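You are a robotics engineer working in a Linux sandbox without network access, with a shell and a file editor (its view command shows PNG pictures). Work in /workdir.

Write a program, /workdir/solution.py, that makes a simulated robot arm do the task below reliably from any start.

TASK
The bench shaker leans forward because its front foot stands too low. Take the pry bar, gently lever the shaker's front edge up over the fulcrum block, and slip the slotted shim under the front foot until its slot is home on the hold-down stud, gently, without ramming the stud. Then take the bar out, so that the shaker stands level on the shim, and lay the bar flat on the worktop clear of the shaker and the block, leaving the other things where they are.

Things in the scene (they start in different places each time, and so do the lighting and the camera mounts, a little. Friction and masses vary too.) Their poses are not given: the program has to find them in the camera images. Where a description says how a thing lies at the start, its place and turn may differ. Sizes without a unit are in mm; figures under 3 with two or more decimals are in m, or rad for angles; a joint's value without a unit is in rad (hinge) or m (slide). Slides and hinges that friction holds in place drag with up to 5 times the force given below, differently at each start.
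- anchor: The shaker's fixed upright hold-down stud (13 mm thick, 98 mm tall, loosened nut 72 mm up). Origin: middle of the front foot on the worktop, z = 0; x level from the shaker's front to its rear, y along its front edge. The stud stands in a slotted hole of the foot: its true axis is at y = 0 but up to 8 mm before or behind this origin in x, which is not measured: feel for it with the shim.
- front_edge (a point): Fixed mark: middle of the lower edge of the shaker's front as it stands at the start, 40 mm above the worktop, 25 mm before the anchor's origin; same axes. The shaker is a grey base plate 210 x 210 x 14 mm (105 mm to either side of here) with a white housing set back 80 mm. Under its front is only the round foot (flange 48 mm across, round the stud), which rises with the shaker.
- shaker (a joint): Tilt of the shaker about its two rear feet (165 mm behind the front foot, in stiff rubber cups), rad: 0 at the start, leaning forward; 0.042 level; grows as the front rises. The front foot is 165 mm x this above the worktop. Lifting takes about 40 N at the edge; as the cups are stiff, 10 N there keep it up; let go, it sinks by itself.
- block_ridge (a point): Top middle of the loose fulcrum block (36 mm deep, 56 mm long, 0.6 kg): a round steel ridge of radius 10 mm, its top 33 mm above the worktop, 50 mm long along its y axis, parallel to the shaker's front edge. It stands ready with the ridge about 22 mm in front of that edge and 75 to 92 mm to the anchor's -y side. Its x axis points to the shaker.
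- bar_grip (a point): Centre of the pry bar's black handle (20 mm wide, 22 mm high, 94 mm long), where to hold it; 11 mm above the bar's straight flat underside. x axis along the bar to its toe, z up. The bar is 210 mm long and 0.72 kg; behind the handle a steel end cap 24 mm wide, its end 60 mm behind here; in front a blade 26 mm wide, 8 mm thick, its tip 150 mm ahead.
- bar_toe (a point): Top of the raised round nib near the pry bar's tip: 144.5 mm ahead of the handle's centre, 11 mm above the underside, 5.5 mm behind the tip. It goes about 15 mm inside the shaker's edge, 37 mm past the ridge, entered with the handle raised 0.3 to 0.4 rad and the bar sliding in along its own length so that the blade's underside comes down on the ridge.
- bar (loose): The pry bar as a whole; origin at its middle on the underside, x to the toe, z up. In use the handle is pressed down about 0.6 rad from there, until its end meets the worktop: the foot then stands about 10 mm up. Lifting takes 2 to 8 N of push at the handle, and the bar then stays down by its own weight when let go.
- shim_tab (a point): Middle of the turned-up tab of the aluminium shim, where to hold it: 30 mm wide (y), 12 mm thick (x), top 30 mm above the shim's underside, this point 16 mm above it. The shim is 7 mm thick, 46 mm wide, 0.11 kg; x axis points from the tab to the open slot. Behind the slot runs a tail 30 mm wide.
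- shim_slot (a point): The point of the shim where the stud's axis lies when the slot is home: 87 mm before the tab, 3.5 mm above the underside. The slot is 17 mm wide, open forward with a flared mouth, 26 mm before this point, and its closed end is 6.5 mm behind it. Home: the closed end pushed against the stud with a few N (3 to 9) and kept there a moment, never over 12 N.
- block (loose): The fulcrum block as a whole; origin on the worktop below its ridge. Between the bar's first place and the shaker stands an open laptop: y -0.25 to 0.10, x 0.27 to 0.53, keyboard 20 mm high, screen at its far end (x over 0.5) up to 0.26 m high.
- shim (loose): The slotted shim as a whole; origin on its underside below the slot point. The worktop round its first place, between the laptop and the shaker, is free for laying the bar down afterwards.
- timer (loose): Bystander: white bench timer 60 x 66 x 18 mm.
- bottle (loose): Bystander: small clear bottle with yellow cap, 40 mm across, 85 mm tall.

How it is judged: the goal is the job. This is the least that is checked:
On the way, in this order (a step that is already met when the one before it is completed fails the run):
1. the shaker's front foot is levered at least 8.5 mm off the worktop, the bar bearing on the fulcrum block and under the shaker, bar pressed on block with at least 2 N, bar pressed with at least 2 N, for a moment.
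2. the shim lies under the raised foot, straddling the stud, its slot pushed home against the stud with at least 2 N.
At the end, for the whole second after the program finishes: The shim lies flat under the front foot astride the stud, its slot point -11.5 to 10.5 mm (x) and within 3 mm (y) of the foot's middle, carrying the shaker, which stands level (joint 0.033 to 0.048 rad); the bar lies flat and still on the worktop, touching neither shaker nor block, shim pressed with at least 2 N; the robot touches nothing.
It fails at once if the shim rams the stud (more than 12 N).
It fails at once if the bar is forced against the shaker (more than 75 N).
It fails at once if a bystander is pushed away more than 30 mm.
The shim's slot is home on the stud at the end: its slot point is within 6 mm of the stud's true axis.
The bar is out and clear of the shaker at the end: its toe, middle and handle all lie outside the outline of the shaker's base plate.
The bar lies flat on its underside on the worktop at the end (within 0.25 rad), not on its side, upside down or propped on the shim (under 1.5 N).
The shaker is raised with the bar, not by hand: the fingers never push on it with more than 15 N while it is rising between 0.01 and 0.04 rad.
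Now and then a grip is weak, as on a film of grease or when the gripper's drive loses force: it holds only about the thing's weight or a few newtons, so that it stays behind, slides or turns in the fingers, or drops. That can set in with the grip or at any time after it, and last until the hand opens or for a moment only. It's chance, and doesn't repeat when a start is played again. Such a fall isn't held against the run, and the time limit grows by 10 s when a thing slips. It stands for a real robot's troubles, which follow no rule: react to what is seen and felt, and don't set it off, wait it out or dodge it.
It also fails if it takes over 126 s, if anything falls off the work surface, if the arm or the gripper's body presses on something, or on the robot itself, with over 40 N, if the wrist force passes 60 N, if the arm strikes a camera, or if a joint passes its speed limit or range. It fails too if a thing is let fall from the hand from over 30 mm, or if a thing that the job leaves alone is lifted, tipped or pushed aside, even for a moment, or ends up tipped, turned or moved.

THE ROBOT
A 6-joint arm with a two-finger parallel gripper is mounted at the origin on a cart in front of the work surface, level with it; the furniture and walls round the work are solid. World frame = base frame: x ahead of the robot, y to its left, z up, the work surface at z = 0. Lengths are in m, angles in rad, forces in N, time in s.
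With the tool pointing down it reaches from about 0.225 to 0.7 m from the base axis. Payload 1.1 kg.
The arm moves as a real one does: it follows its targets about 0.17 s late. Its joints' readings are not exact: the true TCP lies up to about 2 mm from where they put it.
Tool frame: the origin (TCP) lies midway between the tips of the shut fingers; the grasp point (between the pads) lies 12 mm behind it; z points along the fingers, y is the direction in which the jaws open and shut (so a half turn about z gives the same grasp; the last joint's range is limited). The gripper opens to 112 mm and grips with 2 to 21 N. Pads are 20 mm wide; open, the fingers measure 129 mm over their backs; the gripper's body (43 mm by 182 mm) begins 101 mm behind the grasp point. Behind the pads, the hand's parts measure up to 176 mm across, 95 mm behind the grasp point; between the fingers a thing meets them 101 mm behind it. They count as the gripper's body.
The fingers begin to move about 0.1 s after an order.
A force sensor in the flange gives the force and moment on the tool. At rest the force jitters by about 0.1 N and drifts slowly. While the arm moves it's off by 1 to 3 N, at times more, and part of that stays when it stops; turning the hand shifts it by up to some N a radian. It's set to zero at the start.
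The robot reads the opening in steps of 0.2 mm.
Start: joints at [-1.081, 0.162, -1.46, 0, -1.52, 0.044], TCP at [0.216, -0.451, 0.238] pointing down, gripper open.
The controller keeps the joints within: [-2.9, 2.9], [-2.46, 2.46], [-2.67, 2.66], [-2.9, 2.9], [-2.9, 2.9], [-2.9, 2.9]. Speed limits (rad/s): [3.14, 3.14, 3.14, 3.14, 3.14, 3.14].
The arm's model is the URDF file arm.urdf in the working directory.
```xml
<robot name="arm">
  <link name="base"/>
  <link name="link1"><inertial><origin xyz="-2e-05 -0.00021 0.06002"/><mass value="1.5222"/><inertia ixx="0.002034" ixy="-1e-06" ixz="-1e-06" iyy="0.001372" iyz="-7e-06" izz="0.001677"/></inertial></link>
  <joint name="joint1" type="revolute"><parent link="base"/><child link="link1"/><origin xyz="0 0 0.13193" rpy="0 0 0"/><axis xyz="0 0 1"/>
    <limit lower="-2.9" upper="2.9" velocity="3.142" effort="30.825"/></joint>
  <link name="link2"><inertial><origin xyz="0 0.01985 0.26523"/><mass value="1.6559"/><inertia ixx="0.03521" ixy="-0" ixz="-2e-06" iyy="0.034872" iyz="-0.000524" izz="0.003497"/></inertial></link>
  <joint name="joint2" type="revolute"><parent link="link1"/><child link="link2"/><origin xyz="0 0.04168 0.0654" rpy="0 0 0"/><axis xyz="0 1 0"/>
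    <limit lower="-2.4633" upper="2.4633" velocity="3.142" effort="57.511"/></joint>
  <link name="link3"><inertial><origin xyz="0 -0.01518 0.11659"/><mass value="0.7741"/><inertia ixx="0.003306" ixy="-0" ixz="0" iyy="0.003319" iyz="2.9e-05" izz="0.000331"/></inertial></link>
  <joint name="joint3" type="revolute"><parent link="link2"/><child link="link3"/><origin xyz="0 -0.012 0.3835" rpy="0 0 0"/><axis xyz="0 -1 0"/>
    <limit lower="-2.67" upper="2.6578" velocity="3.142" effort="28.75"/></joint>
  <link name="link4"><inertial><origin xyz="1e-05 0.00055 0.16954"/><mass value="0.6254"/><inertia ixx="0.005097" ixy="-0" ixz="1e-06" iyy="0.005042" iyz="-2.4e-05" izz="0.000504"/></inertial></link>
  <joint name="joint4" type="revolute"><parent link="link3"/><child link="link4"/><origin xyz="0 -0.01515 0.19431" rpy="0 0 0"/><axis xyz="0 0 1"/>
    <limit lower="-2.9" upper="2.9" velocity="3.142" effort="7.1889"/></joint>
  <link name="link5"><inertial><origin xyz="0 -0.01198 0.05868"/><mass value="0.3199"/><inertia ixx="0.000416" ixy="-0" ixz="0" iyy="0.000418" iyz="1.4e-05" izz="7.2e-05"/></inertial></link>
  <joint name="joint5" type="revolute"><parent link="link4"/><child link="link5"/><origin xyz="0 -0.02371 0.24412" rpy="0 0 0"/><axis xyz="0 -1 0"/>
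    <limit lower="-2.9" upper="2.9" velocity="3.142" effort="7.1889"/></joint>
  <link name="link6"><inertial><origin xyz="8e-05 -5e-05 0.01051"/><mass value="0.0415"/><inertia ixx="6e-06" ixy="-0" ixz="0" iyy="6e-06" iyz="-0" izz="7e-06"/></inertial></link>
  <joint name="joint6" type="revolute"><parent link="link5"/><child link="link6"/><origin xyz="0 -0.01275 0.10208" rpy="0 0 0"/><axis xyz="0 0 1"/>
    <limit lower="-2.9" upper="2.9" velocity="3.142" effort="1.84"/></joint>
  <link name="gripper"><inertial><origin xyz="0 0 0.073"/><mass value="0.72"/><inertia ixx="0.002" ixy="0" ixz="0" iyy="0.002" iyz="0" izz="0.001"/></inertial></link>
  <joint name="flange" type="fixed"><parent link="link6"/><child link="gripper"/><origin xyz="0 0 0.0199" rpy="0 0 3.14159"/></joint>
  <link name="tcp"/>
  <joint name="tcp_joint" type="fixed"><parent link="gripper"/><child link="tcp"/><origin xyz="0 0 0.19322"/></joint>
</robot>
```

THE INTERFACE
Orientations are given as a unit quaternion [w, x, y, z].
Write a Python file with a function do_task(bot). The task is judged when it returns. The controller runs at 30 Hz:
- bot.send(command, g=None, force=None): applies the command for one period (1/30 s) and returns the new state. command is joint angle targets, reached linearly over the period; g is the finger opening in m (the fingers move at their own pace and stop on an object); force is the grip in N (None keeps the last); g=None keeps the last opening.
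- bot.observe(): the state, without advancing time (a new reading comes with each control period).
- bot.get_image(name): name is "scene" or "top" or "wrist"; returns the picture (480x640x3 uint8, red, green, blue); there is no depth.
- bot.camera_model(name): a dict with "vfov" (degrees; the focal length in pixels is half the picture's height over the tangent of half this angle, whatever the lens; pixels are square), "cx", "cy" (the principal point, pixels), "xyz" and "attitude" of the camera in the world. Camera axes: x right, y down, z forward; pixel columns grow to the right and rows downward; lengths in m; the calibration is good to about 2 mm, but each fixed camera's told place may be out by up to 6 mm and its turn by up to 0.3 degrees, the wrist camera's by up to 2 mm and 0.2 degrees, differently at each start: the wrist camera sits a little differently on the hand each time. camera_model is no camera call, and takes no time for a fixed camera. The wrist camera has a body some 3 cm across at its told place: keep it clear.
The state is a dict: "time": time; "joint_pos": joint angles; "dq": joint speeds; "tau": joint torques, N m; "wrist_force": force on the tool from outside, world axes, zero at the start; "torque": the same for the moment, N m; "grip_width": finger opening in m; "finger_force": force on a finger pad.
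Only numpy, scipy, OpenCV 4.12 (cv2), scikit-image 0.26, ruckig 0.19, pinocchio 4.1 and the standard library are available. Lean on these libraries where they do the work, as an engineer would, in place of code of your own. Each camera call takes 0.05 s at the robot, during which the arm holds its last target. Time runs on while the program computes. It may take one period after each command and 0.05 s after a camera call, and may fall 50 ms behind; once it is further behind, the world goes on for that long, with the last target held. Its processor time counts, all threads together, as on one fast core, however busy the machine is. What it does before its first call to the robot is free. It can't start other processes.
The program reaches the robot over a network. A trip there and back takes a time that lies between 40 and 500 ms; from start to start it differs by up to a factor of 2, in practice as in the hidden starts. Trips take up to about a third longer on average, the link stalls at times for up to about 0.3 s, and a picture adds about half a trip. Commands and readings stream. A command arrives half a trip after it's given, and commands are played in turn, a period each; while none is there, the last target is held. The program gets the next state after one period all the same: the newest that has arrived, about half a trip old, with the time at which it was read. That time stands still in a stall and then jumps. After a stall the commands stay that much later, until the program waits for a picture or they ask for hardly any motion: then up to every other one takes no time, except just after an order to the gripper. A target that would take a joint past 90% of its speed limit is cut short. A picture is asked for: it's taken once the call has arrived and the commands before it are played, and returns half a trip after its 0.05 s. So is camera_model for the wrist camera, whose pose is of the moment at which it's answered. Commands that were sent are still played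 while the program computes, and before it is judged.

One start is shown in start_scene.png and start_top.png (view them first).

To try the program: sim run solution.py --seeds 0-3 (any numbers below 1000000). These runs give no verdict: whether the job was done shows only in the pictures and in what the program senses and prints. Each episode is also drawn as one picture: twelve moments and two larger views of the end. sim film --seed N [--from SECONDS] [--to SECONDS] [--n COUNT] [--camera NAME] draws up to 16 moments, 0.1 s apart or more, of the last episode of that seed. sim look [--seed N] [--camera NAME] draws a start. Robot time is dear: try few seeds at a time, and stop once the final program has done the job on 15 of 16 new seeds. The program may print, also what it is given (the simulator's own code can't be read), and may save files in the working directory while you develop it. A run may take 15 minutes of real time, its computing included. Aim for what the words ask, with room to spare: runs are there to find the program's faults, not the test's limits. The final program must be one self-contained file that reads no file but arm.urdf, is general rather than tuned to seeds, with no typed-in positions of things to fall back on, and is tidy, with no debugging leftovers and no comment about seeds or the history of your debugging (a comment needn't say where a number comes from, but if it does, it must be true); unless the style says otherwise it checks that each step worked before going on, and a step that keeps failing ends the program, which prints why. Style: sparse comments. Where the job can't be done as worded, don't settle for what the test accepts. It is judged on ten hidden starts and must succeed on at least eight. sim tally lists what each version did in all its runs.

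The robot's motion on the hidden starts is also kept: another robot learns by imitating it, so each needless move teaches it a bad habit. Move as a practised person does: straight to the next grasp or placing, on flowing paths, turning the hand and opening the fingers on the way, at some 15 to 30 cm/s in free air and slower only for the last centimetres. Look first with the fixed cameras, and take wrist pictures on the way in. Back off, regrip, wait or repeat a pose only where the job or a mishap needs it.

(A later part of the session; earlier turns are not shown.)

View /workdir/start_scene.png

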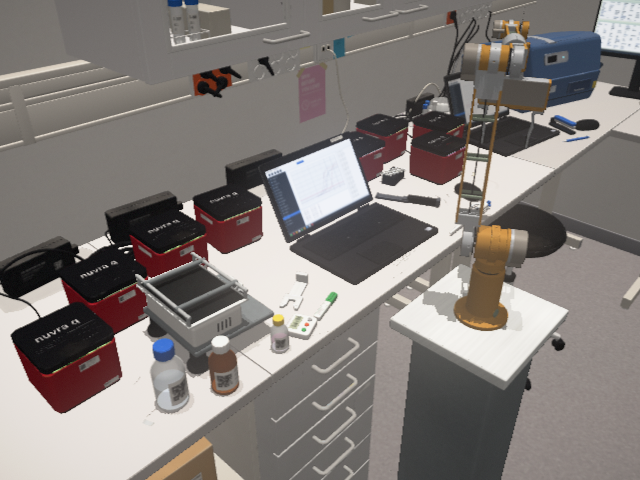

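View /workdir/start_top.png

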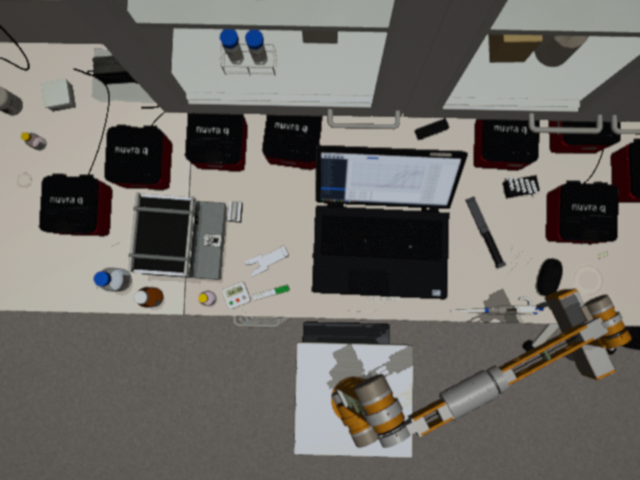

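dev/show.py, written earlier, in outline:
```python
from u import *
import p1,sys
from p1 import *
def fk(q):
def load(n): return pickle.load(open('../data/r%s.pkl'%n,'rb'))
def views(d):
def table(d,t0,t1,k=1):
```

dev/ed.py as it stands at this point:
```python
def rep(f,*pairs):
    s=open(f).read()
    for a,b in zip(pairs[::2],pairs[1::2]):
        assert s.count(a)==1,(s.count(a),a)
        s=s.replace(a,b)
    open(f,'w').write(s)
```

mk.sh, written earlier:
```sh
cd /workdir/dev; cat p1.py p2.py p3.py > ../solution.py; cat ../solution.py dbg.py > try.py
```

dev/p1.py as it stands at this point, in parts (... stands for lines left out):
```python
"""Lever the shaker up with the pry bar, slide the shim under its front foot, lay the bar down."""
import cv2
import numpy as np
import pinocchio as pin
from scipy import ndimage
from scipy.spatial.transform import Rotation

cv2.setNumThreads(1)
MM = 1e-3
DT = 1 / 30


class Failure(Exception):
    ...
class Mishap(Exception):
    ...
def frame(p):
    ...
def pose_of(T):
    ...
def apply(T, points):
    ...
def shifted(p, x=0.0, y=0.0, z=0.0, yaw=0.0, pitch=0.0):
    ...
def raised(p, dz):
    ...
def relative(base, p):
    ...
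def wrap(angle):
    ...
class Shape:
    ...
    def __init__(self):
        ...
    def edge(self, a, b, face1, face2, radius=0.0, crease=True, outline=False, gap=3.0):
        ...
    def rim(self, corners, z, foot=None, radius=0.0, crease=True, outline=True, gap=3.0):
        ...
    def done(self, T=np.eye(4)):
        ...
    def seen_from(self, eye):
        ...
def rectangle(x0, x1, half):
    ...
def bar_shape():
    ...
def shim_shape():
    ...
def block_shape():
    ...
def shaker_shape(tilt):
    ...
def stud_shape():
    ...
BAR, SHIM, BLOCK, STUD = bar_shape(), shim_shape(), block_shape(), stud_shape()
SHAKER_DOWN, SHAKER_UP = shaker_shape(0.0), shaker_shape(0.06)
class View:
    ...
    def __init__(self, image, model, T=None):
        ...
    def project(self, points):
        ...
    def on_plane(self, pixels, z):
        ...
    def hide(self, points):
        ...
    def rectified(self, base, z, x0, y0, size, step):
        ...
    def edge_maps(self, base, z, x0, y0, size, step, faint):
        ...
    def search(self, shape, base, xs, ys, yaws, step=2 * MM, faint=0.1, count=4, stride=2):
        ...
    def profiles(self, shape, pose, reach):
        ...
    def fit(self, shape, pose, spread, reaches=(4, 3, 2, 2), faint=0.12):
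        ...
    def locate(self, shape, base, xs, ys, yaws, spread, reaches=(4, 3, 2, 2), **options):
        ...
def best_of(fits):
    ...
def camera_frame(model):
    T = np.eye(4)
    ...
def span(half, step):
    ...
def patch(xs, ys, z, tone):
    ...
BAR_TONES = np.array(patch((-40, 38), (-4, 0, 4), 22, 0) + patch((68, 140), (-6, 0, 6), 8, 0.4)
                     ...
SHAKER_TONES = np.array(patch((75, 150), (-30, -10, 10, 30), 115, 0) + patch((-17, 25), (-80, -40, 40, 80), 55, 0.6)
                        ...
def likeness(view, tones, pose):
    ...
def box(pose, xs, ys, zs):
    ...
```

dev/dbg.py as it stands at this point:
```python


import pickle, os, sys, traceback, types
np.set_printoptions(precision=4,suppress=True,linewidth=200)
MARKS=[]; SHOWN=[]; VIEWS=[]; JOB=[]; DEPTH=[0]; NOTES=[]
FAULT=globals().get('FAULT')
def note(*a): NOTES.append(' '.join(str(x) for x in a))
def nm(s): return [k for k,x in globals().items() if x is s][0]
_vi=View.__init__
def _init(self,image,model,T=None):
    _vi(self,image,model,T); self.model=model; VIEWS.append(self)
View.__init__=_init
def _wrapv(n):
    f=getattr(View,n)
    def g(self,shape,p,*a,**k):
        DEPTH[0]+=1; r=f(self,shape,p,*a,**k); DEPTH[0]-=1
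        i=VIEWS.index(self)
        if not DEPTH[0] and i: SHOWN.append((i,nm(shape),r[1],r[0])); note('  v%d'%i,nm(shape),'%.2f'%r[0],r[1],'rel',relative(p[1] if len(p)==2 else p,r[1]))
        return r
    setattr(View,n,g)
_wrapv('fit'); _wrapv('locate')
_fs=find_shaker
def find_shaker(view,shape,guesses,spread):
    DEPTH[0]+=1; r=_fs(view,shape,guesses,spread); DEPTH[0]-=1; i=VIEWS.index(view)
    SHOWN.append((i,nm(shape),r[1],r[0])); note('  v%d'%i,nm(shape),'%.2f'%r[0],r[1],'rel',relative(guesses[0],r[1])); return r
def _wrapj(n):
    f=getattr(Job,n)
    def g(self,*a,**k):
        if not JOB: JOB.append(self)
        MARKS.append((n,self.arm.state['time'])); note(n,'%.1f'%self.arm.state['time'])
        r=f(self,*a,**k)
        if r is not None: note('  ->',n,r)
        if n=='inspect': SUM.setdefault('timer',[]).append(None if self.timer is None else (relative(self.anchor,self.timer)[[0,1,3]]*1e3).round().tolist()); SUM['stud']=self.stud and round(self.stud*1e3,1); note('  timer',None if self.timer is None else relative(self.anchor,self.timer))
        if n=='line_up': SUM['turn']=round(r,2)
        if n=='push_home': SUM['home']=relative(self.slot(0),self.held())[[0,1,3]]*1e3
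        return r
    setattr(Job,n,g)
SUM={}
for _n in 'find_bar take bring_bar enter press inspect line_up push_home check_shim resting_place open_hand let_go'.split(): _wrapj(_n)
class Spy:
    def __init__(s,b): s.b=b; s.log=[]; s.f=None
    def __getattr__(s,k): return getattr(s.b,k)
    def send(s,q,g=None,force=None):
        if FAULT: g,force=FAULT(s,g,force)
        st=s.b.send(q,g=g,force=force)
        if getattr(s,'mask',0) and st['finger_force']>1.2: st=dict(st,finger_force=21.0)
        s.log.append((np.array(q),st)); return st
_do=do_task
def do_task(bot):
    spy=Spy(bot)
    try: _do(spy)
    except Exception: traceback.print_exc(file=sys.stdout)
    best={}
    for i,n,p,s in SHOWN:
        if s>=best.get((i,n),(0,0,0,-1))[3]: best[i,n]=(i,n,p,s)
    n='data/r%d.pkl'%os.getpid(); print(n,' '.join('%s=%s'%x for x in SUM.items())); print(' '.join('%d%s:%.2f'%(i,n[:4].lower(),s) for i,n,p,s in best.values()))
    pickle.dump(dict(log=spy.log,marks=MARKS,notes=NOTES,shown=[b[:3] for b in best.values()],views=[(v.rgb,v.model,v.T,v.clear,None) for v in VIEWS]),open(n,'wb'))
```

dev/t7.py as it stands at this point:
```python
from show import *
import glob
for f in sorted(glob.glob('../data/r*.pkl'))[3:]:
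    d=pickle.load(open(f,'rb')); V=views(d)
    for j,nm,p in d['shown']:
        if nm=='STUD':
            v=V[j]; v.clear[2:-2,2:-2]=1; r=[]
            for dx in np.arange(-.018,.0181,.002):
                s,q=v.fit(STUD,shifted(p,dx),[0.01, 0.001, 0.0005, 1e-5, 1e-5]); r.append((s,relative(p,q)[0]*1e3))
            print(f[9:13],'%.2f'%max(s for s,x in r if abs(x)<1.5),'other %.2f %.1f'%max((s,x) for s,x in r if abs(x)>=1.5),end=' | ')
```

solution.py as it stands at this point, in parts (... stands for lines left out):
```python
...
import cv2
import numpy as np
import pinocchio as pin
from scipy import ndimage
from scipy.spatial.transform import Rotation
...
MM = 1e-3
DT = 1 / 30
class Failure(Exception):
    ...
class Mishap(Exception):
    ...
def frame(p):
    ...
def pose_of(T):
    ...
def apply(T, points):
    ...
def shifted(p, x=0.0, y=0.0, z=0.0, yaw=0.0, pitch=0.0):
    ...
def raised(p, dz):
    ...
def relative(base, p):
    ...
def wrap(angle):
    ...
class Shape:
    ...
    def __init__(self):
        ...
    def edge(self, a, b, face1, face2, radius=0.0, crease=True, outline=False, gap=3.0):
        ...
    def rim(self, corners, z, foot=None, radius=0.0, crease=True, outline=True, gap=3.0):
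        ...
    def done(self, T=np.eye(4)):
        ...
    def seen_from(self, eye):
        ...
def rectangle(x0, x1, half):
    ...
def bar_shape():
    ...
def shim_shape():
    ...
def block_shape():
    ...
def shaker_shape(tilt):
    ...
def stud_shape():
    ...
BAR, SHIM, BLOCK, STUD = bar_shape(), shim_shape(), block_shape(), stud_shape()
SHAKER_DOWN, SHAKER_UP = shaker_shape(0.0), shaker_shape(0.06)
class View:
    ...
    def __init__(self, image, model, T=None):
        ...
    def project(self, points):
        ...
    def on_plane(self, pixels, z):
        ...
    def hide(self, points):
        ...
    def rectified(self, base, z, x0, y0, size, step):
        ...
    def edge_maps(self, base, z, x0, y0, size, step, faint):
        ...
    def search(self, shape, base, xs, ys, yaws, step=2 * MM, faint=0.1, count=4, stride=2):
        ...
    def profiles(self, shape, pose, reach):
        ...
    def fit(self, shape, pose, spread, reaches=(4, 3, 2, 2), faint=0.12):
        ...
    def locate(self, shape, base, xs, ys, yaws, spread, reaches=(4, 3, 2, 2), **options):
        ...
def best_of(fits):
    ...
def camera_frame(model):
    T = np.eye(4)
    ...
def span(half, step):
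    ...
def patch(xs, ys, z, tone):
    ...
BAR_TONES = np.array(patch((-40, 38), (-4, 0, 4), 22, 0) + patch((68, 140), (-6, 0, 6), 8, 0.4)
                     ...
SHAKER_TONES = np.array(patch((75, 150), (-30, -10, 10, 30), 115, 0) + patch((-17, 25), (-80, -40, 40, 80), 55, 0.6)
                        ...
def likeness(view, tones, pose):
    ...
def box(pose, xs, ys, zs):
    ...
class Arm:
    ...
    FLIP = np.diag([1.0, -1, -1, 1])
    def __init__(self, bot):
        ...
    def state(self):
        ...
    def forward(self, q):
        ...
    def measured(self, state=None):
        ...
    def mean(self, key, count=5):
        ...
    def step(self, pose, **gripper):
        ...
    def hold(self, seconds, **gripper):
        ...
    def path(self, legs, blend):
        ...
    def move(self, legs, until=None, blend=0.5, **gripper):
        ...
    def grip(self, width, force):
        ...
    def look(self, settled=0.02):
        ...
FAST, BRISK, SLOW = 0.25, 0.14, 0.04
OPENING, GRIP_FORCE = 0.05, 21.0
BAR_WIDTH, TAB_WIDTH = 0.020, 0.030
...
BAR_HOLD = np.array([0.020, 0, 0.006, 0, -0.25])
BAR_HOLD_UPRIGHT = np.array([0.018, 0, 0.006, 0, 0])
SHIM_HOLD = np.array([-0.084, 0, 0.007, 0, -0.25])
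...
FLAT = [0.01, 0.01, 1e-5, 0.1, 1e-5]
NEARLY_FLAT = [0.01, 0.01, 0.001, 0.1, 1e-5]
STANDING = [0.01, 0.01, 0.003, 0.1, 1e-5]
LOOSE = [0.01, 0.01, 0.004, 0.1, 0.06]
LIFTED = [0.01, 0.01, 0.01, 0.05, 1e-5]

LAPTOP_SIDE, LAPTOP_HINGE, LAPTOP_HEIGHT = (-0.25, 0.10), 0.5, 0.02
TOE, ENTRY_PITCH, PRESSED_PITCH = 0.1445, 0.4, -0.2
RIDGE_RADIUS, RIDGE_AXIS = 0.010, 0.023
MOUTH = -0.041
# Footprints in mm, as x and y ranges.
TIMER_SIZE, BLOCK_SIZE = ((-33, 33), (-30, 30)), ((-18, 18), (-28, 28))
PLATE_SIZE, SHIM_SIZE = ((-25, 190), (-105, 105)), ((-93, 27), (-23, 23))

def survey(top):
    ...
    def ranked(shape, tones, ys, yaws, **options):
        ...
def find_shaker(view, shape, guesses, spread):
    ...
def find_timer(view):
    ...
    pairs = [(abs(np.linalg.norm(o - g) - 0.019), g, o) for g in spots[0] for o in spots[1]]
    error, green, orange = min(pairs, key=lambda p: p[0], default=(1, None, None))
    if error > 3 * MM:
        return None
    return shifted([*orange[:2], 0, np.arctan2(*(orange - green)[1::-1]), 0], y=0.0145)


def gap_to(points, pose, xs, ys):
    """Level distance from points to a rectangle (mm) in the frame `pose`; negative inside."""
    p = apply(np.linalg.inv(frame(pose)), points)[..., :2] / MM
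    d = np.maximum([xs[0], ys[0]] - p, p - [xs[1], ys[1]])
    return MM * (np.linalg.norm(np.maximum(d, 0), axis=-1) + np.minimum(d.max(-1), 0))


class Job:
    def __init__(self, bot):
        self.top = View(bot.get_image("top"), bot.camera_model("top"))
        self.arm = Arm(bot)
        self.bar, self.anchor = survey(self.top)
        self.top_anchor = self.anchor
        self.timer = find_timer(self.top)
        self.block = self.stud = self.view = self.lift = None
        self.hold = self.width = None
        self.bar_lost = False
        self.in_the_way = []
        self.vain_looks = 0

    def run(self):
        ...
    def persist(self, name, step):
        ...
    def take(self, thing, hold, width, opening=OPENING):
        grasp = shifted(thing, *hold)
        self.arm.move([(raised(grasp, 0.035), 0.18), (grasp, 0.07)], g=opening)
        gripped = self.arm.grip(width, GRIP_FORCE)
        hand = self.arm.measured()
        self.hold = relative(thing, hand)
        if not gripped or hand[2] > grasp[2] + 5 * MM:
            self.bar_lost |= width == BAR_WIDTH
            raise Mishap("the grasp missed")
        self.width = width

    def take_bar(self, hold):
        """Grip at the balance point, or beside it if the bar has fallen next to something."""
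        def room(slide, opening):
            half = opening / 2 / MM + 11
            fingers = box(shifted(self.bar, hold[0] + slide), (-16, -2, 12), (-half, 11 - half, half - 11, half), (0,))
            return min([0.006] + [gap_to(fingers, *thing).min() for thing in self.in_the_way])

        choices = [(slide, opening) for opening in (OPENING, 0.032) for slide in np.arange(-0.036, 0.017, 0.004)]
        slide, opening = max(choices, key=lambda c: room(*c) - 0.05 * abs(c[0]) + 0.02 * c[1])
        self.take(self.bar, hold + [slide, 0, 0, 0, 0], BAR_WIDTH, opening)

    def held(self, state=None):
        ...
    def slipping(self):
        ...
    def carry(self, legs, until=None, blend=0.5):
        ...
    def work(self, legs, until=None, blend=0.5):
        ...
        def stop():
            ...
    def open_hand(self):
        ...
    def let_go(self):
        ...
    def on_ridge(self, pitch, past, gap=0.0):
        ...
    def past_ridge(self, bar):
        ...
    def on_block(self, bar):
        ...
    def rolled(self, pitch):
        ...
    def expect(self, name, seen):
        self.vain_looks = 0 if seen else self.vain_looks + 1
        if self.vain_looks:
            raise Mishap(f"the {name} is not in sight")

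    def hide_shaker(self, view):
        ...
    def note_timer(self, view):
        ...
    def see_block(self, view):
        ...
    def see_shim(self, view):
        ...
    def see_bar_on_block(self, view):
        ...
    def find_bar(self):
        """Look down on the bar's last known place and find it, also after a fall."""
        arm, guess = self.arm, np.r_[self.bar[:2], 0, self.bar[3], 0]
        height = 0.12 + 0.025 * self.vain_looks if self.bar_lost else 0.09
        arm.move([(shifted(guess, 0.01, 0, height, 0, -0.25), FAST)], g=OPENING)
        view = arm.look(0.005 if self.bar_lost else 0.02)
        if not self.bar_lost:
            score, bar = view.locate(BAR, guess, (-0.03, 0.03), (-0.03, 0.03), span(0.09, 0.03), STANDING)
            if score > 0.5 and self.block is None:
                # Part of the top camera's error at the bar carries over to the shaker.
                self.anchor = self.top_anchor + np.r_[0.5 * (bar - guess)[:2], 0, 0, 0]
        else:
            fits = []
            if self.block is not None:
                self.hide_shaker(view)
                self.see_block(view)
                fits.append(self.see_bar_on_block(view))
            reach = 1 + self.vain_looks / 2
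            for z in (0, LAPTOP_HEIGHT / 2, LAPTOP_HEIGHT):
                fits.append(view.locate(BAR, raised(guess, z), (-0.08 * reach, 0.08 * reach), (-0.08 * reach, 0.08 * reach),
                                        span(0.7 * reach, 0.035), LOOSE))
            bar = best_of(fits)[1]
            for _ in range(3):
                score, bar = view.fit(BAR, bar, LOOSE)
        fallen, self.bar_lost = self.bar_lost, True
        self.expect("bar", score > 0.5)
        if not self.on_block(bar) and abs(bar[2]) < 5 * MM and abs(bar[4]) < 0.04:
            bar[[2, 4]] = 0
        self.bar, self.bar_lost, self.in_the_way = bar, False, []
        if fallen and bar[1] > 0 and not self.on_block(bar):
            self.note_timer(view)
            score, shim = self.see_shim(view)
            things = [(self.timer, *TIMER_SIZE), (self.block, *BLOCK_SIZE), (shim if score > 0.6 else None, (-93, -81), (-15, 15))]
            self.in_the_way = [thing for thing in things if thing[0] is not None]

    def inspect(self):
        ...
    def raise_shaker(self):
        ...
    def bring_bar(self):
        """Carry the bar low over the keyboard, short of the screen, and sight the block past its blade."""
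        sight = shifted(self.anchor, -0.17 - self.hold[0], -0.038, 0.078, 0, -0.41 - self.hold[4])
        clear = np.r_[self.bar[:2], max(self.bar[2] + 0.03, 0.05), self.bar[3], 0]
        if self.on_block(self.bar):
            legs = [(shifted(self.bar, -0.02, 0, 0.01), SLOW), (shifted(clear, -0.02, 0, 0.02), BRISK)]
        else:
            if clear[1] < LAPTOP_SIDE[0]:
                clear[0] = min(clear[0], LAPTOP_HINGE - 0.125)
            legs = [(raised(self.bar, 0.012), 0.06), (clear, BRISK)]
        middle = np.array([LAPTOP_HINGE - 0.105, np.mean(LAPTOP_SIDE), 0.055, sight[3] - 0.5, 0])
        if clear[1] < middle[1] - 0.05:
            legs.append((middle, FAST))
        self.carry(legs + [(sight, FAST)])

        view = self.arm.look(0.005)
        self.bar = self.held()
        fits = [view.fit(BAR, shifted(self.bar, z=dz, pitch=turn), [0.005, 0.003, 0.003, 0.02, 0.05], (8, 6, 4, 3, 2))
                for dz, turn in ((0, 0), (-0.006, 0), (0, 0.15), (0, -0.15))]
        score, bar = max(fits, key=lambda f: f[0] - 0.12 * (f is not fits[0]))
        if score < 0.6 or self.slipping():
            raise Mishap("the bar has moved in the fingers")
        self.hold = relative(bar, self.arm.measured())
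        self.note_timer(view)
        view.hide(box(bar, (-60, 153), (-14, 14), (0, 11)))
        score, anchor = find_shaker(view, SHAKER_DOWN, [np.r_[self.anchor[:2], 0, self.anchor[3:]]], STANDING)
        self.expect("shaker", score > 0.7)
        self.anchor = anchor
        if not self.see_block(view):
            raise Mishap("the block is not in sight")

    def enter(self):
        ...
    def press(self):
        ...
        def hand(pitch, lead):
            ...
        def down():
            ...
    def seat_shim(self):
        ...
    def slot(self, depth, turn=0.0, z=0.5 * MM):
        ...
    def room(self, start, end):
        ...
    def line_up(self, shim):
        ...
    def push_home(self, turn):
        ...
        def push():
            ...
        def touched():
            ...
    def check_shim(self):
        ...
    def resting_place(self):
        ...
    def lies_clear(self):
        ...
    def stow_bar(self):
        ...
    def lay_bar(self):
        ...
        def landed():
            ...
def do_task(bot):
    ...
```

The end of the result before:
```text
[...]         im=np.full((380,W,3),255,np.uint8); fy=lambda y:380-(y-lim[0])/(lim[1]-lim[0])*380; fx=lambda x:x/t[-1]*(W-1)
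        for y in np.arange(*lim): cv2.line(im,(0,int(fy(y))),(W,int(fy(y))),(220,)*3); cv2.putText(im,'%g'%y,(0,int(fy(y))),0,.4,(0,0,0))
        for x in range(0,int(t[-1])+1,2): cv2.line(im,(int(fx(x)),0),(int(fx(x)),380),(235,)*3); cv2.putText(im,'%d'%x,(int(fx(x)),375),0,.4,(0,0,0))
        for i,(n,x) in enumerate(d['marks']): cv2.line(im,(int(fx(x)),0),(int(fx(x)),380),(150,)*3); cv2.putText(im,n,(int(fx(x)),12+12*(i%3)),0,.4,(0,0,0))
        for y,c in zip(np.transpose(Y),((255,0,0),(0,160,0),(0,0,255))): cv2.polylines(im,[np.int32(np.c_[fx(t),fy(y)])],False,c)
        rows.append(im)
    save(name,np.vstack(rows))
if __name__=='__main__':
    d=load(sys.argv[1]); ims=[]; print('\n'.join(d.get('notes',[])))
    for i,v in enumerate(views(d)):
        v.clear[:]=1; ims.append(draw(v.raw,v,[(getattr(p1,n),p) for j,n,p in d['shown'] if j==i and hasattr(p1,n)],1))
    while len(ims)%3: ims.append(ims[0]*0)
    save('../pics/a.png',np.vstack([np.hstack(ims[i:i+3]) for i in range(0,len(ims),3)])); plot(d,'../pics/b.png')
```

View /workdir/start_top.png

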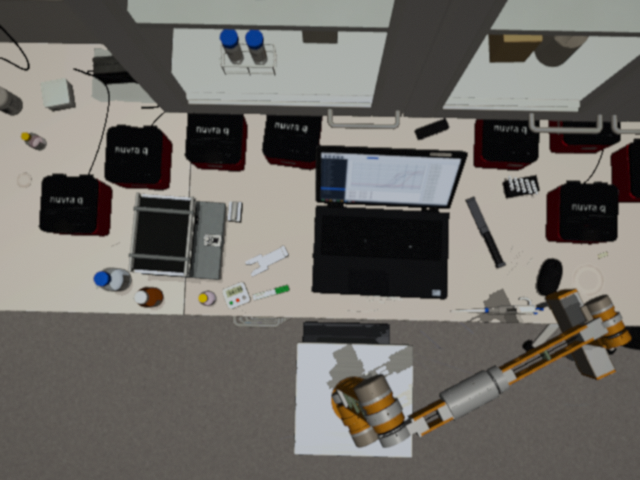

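```bash
cd /workdir/dev; cat > t10.py <<'E'
from show import *
import glob
from scipy import ndimage
rows=[]
for n in ('3068','2114','2528','2865','2204','2106','2526','2208'):
    d=load(n); V=views(d); top=V[0]
    bar=[p for j,nm,p in d['shown'] if nm=='BAR' and j==1][0]
    ims=[]
    for z in (0.122,):
        im,_=top.rectified(bar,z,-0.15,-0.2,(175,200),0.002); im=im**2-8
        lid=im.max(2)<0.25*np.percentile(im.max(2),80)
        lid&=im[...,0]<1.5*im[...,1]+6
        lid=ndimage.binary_opening(ndimage.binary_fill_holes(ndimage.binary_closing(lid,np.ones((3,3)))),np.hypot(*np.mgrid[-4:5,-4:5])<4.5)
        o=np.clip(im*1.5,0,255).astype(np.uint8).copy(); o2=o.copy(); o2[lid]=(0,120,255)
        for lean,c in((.25,(255,0,0)),(.5,(0,255,0))):
            x=17-101*np.sin(lean); cv2.rectangle(o2,(int((x-21+150)/2),int((200-91)/2)),(int((x+21+150)/2),int((200+91)/2)),c)
        ims+=[o,o2]
    rows.append(cv2.resize(np.vstack(ims),None,fx=1.35,fy=1.35))
save('../pics/c.png',np.hstack(rows))
d=load('3068'); V=views(d); bar=[p for j,nm,p in d['shown'] if nm=='BAR' and j==1][0]
R=[]
for z in (.11,.12,.13,.14):
    a=[np.clip((V[k].rectified(bar,z,-0.08,-0.16,(320,240),0.0005)[0]**2-8)*2.5,0,255).astype(np.uint8) for k in(1,2,4)]
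    R.append(np.vstack(a))
save('../pics/d.png',np.hstack(R))
print(V[0].T[:3,3],V[1].T[:3,3],V[4].T[:3,3])
E
python3 t10.py
```

View /workdir/pics/c.png

View /workdir/pics/d.png

```text
[0.28308716 0.07413112 1.63325262] [ 0.47293998 -0.41406741  0.27804932] [ 0.47728725 -0.44553746  0.30754981]
```

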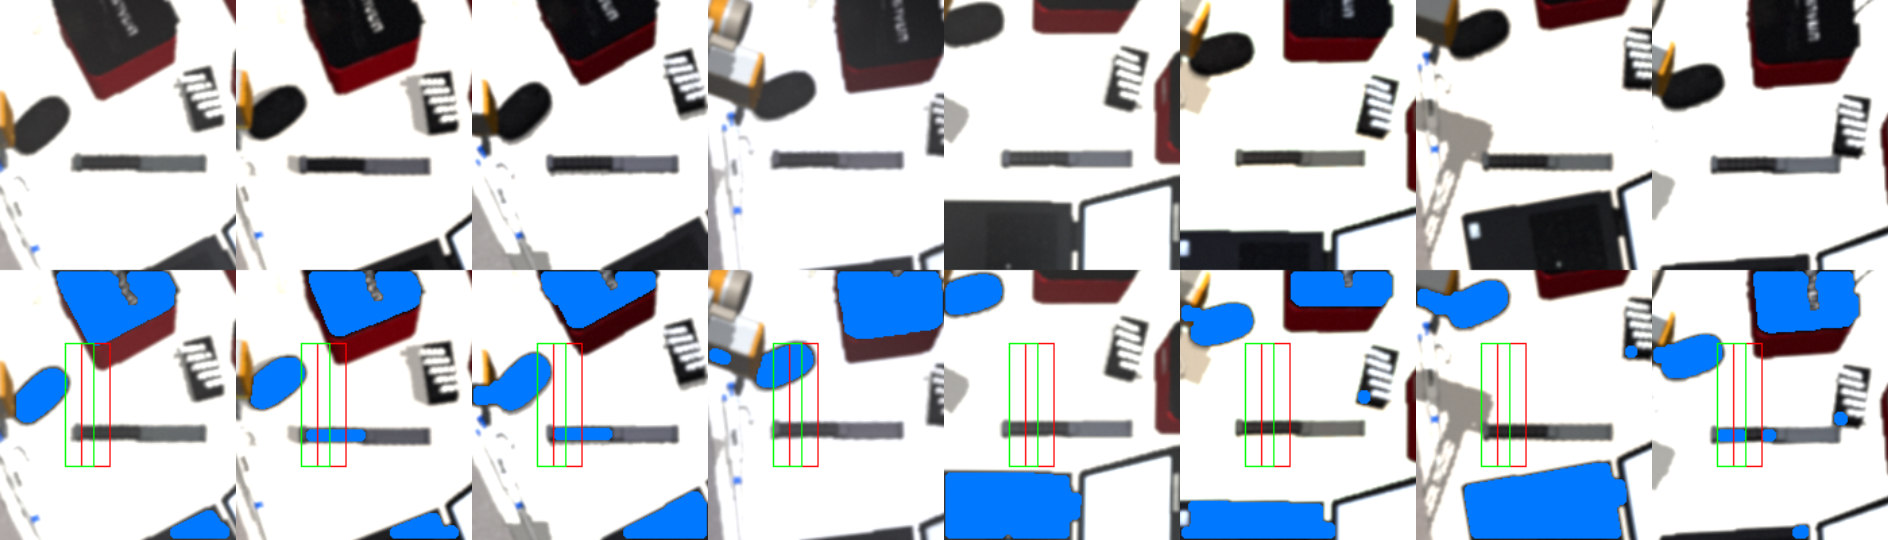

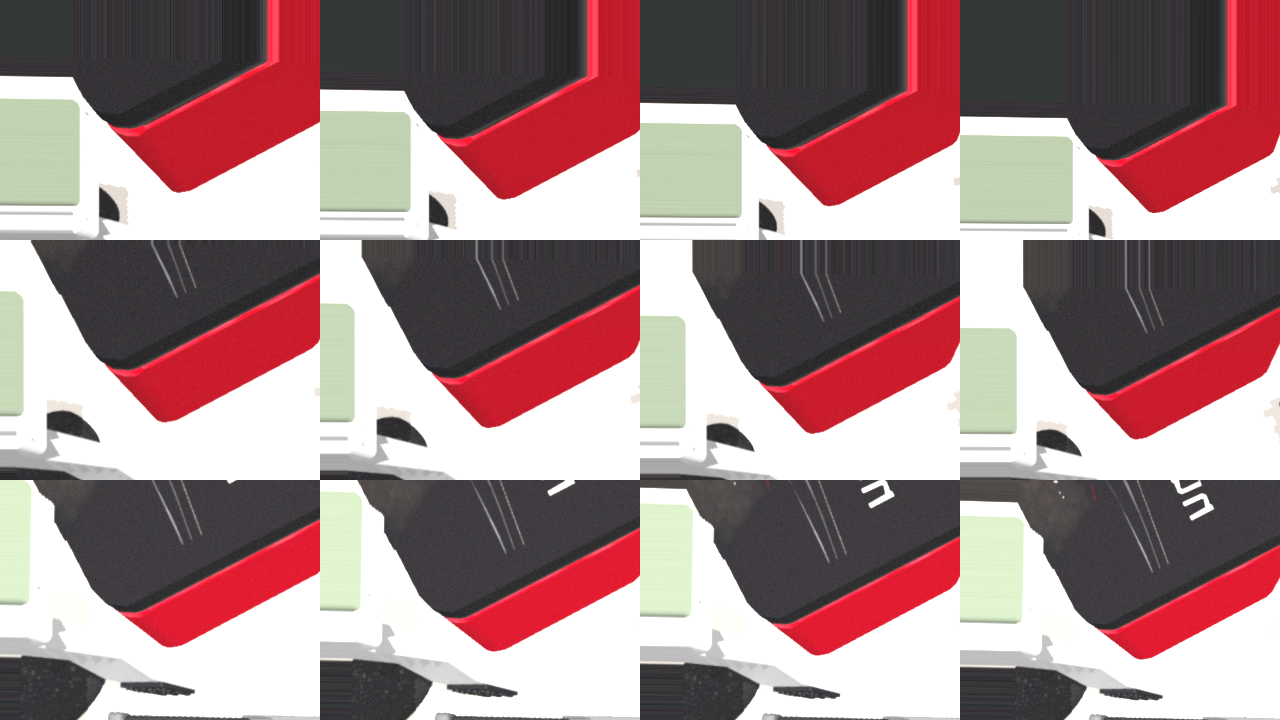

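```bash
cd /workdir/dev; python3 - <<'E'
from ed import rep
rep('p3.py',
'''def gap_to(points, pose, xs, ys):''','''def find_boxes(top):
    """The outlines of the tall boxes' black lids, as a tree of (x, y) points."""
    step, corner = 0.004, np.array([0.1, -0.8])
    image = top.rectified(np.zeros(5), BOX_HEIGHT, *corner, (190, 400), step)[0] ** 2 - 8
    black = (image.max(2) < 0.25 * np.percentile(image.max(2), 80)) & (image[..., 0] < 1.5 * image[..., 1] + 6)
    black = ndimage.binary_fill_holes(ndimage.binary_closing(black))
    broad = step * ndimage.distance_transform_edt(black) > 0.04
    points = corner + step * np.argwhere(black & (step * ndimage.distance_transform_edt(~broad) < 0.064))[:, ::-1]
    return KDTree(points[(points[:, 1] < LAPTOP_SIDE[0] - 0.03) | (points[:, 1] > LAPTOP_SIDE[1] + 0.03)])


def gap_to(points, pose, xs, ys):''',
'The outlines of the tall boxes\' black lids, as','The black lids of the tall boxes on the bench, as',
'''TOE, ENTRY_PITCH''','''BOX_HEIGHT = 0.12
TOE, ENTRY_PITCH''',
'''        self.timer = find_timer(self.top)
''','''        self.timer, self.boxes = find_timer(self.top), find_boxes(self.top)
        self.top_error = np.zeros(2)
''',
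'''        self.vain_looks = 0

    def run''','''        self.vain_looks = self.missed_grasps = 0

    def run''',
'''            self.bar_lost |= width == BAR_WIDTH
''','''            self.bar_lost |= width == BAR_WIDTH
            self.missed_grasps += 1
''',
'''        """Grip at the balance point, or beside it if the bar has fallen next to something."""
        def room(slide, opening):
            half = opening / 2 / MM + 11
            fingers = box(shifted(self.bar, hold[0] + slide), (-16, -2, 12), (-half, 11 - half, half - 11, half), (0,))
            return min([0.006] + [gap_to(fingers, *thing).min() for thing in self.in_the_way])

        choices = [(slide, opening) for opening in (OPENING, 0.032) for slide in np.arange(-0.036, 0.017, 0.004)]
        slide, opening = max(choices, key=lambda c: room(*c) - 0.05 * abs(c[0]) + 0.02 * c[1])
        self.take(self.bar, hold + [slide, 0, 0, 0, 0], BAR_WIDTH, opening)
''','''        """Grip at the balance point; lean further back or move along the handle if something is in the way."""
        def varied(slide, lean):
            return shifted(shifted(hold + [slide, 0, 0, 0, 0], z=0.012, pitch=-lean), z=-0.012)

        def merit(slide, lean, opening):
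            half = opening / 2 / MM + 11
            fingers = box(shifted(self.bar, hold[0] + slide), (-16, -2, 12), (-half, 11 - half, half - 11, half), (0,))
            room = min([0.006] + [gap_to(fingers, *thing).min() for thing in self.in_the_way])
            if not self.on_block(self.bar):
                body = box(shifted(self.bar, *varied(slide, lean)), np.linspace(-30, 21, 6), (-91, -80, 80, 91), (113,))
                room += min(0.012 + 0.006 * self.missed_grasps, self.boxes.query(body[:, :2] - self.top_error)[0].min())
            return room - 0.05 * abs(slide) - 0.002 * lean + 0.02 * opening

        choices = product(np.arange(-0.036, 0.017, 0.004), np.linspace(0, 0.3, 4), (OPENING, 0.032))
        slide, lean, opening = max(choices, key=lambda c: merit(*c))
        self.take(self.bar, varied(slide, lean), BAR_WIDTH, opening)
''',
'''                # Part of the top camera's error at the bar carries over to the shaker.
                self.anchor = self.top_anchor + np.r_[0.5 * (bar - guess)[:2], 0, 0, 0]
''','''                self.top_error = (bar - guess)[:2]
                # Part of the top camera's error at the bar carries over to the shaker.
                self.anchor = self.top_anchor + np.r_[0.5 * self.top_error, 0, 0, 0]
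''',
'''        sight = shifted(self.anchor, -0.17 - self.hold[0], -0.038, 0.078, 0, -0.41 - self.hold[4])
''','''        pitch = -0.41 - self.hold[4]
        sight = shifted(self.anchor, -0.17 - self.hold[0], -0.038, 0.078 + 0.12 * max(pitch, 0), 0, pitch)
''')
rep('p1.py','import cv2\n','from itertools import product\n\nimport cv2\n','from scipy.spatial.transform','from scipy.spatial import KDTree\nfrom scipy.spatial.transform')
rep('dbg.py',"        if n=='line_up'","        if n=='take' and 'hold' not in SUM: SUM['hold']=a[1]\n        if n=='line_up'")
E
sh mk.sh; cat > t11.py <<'E'
from show import *
import glob,time
sys.path.insert(0,'..'); import solution as S
R=[]
for f in sorted(glob.glob('../data/r*.pkl'))[1:]:
    d=pickle.load(open(f,'rb')); im,m,T,c,h=d['views'][0]; top=S.View(im,m,T)
    bar=[p for j,nm,p in d['shown'] if nm=='BAR' and j==1][0]
    J=S.Job.__new__(S.Job); b0,_=S.survey(top); t=time.time(); J.boxes=S.find_boxes(top); t1=time.time()-t; J.bar=bar; J.top_error=(bar-b0)[:2]; J.block=None; J.in_the_way=[]; J.missed_grasps=0
    body=S.box(S.shifted(bar,*S.BAR_HOLD),np.linspace(-30,21,6),(-91,-80,80,91),(113,))
    J.take=lambda th,h,w,o: print(f[9:13],np.round(bar[[0,1,3]],3),np.round(h,4),o,'gap %.1f'%(1e3*J.boxes.query(body[:,:2]-J.top_error)[0].min()),'%.3f %.3f'%(t1,time.time()-t))
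    t=time.time(); J.take_bar(S.BAR_HOLD)
    o=im.copy(); uv=top.project(np.c_[J.boxes.data,np.full(len(J.boxes.data),.12)]).astype(int).clip(0,[639,479]); o[uv[:,1],uv[:,0]]=(0,150,255); R.append(o[60:330])
save('../pics/c.png',np.vstack([np.hstack(R[i:i+3]) for i in range(len(R)-15,len(R),3)]))
E
python3 t11.py
```

View /workdir/pics/c.png

```text
1783 [ 0.38  -0.365  0.336] [ 0.02   0.     0.006 -0.    -0.25 ] 0.05 gap 85.0 0.016 0.014
1803 [ 0.409 -0.322  0.047] [ 0.02   0.     0.006 -0.    -0.25 ] 0.05 gap 117.8 0.016 0.014
1823 [ 0.404 -0.405  0.274] [ 0.02   0.     0.006 -0.    -0.25 ] 0.05 gap 50.2 0.016 0.013
1940 [ 0.379 -0.364  0.33 ] [ 0.02   0.     0.006 -0.    -0.25 ] 0.05 gap 84.9 0.015 0.014
1943 [ 0.368 -0.417  0.279] [ 0.02   0.     0.006 -0.    -0.25 ] 0.05 gap 51.3 0.015 0.013
1944 [ 0.387 -0.362 -0.012] [ 0.02   0.     0.006 -0.    -0.25 ] 0.05 gap 89.6 0.015 0.014
1945 [ 0.422 -0.376  0.34 ] [ 0.02   0.     0.006 -0.    -0.25 ] 0.05 gap 60.7 0.016 0.013
2106 [ 0.431 -0.372 -0.034] [ 0.02   0.     0.006 -0.    -0.25 ] 0.05 gap 63.2 0.016 0.014
2108 [ 0.421 -0.386  0.137] [ 0.02   0.     0.006 -0.    -0.25 ] 0.05 gap 54.8 0.016 0.013
2111 [ 0.428 -0.334  0.233] [ 0.02   0.     0.006 -0.    -0.25 ] 0.05 gap 101.2 0.015 0.014
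2114 [ 0.405 -0.425  0.356] [ 0.02   0.     0.006 -0.    -0.25 ] 0.05 gap 20.8 0.015 0.012
2204 [ 0.462 -0.327 -0.043] [ 0.02   0.     0.006 -0.    -0.25 ] 0.05 gap 105.2 0.015 0.014
2206 [ 0.375 -0.394  0.26 ] [ 0.02   0.     0.006 -0.    -0.25 ] 0.05 gap 63.3 0.016 0.014
2208 [ 0.426 -0.406  0.047] [ 0.02   0.     0.006 -0.    -0.25 ] 0.05 gap 30.2 0.015 0.013
2213 [ 0.376 -0.387  0.221] [ 0.02   0.     0.006 -0.    -0.25 ] 0.05 gap 64.5 0.016 0.014
2380 [ 0.362 -0.41  -0.132] [ 0.02   0.     0.006 -0.    -0.25 ] 0.05 gap 82.2 0.015 0.013
2382 [ 0.376 -0.387  0.221] [ 0.02   0.     0.006 -0.    -0.25 ] 0.05 gap 64.5 0.015 0.013
2384 [ 0.394 -0.365  0.133] [ 0.02   0.     0.006 -0.    -0.25 ] 0.05 gap 79.6 0.016 0.014
2386 [ 0.405 -0.362  0.232] [ 0.02   0.     0.006 -0.    -0.25 ] 0.05 gap 78.5 0.015 0.014
2526 [ 0.381 -0.322  0.146] [ 0.02   0.     0.006 -0.    -0.25 ] 0.05 gap 122.3 0.015 0.014
2527 [ 0.42  -0.36   0.005] [ 0.02   0.     0.006 -0.    -0.25 ] 0.05 gap 206.6 0.015 0.013
2528 [ 0.396 -0.417  0.474] [ 0.02   0.     0.006 -0.    -0.25 ] 0.05 gap 32.6 0.016 0.014
2529 [ 0.361 -0.376  0.211] [ 0.02   0.     0.006 -0.    -0.25 ] 0.05 gap 86.8 0.016 0.014
2581 [ 0.414 -0.351  0.268] [ 0.02   0.     0.006 -0.    -0.25 ] 0.05 gap 88.2 0.017 0.015
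2589 [ 0.423 -0.35   0.362] [ 0.02   0.     0.006 -0.    -0.25 ] 0.05 gap 82.7 0.016 0.014
2597 [ 0.395 -0.376  0.185] [ 0.02   0.     0.006 -0.    -0.25 ] 0.05 gap 66.6 0.015 0.013
2600 [ 0.407 -0.366  0.323] [ 0.02   0.     0.006 -0.    -0.25 ] 0.05 gap 72.5 0.015 0.014
2864 [ 0.419 -0.361  0.003] [ 0.02   0.     0.006 -0.    -0.25 ] 0.05 gap 206.8 0.015 0.013
2865 [ 0.374 -0.43   0.118] [ 0.02   0.     0.006 -0.    -0.25 ] 0.05 gap 43.0 0.016 0.014
2868 [ 0.361 -0.376  0.21 ] [ 0.02   0.     0.006 -0.    -0.25 ] 0.05 gap 86.8 0.016 0.014
3068 [ 0.423 -0.431  0.455] [ 0.0033  0.      0.0074 -0.     -0.55  ] 0.05 gap 4.8 0.017 0.013
```

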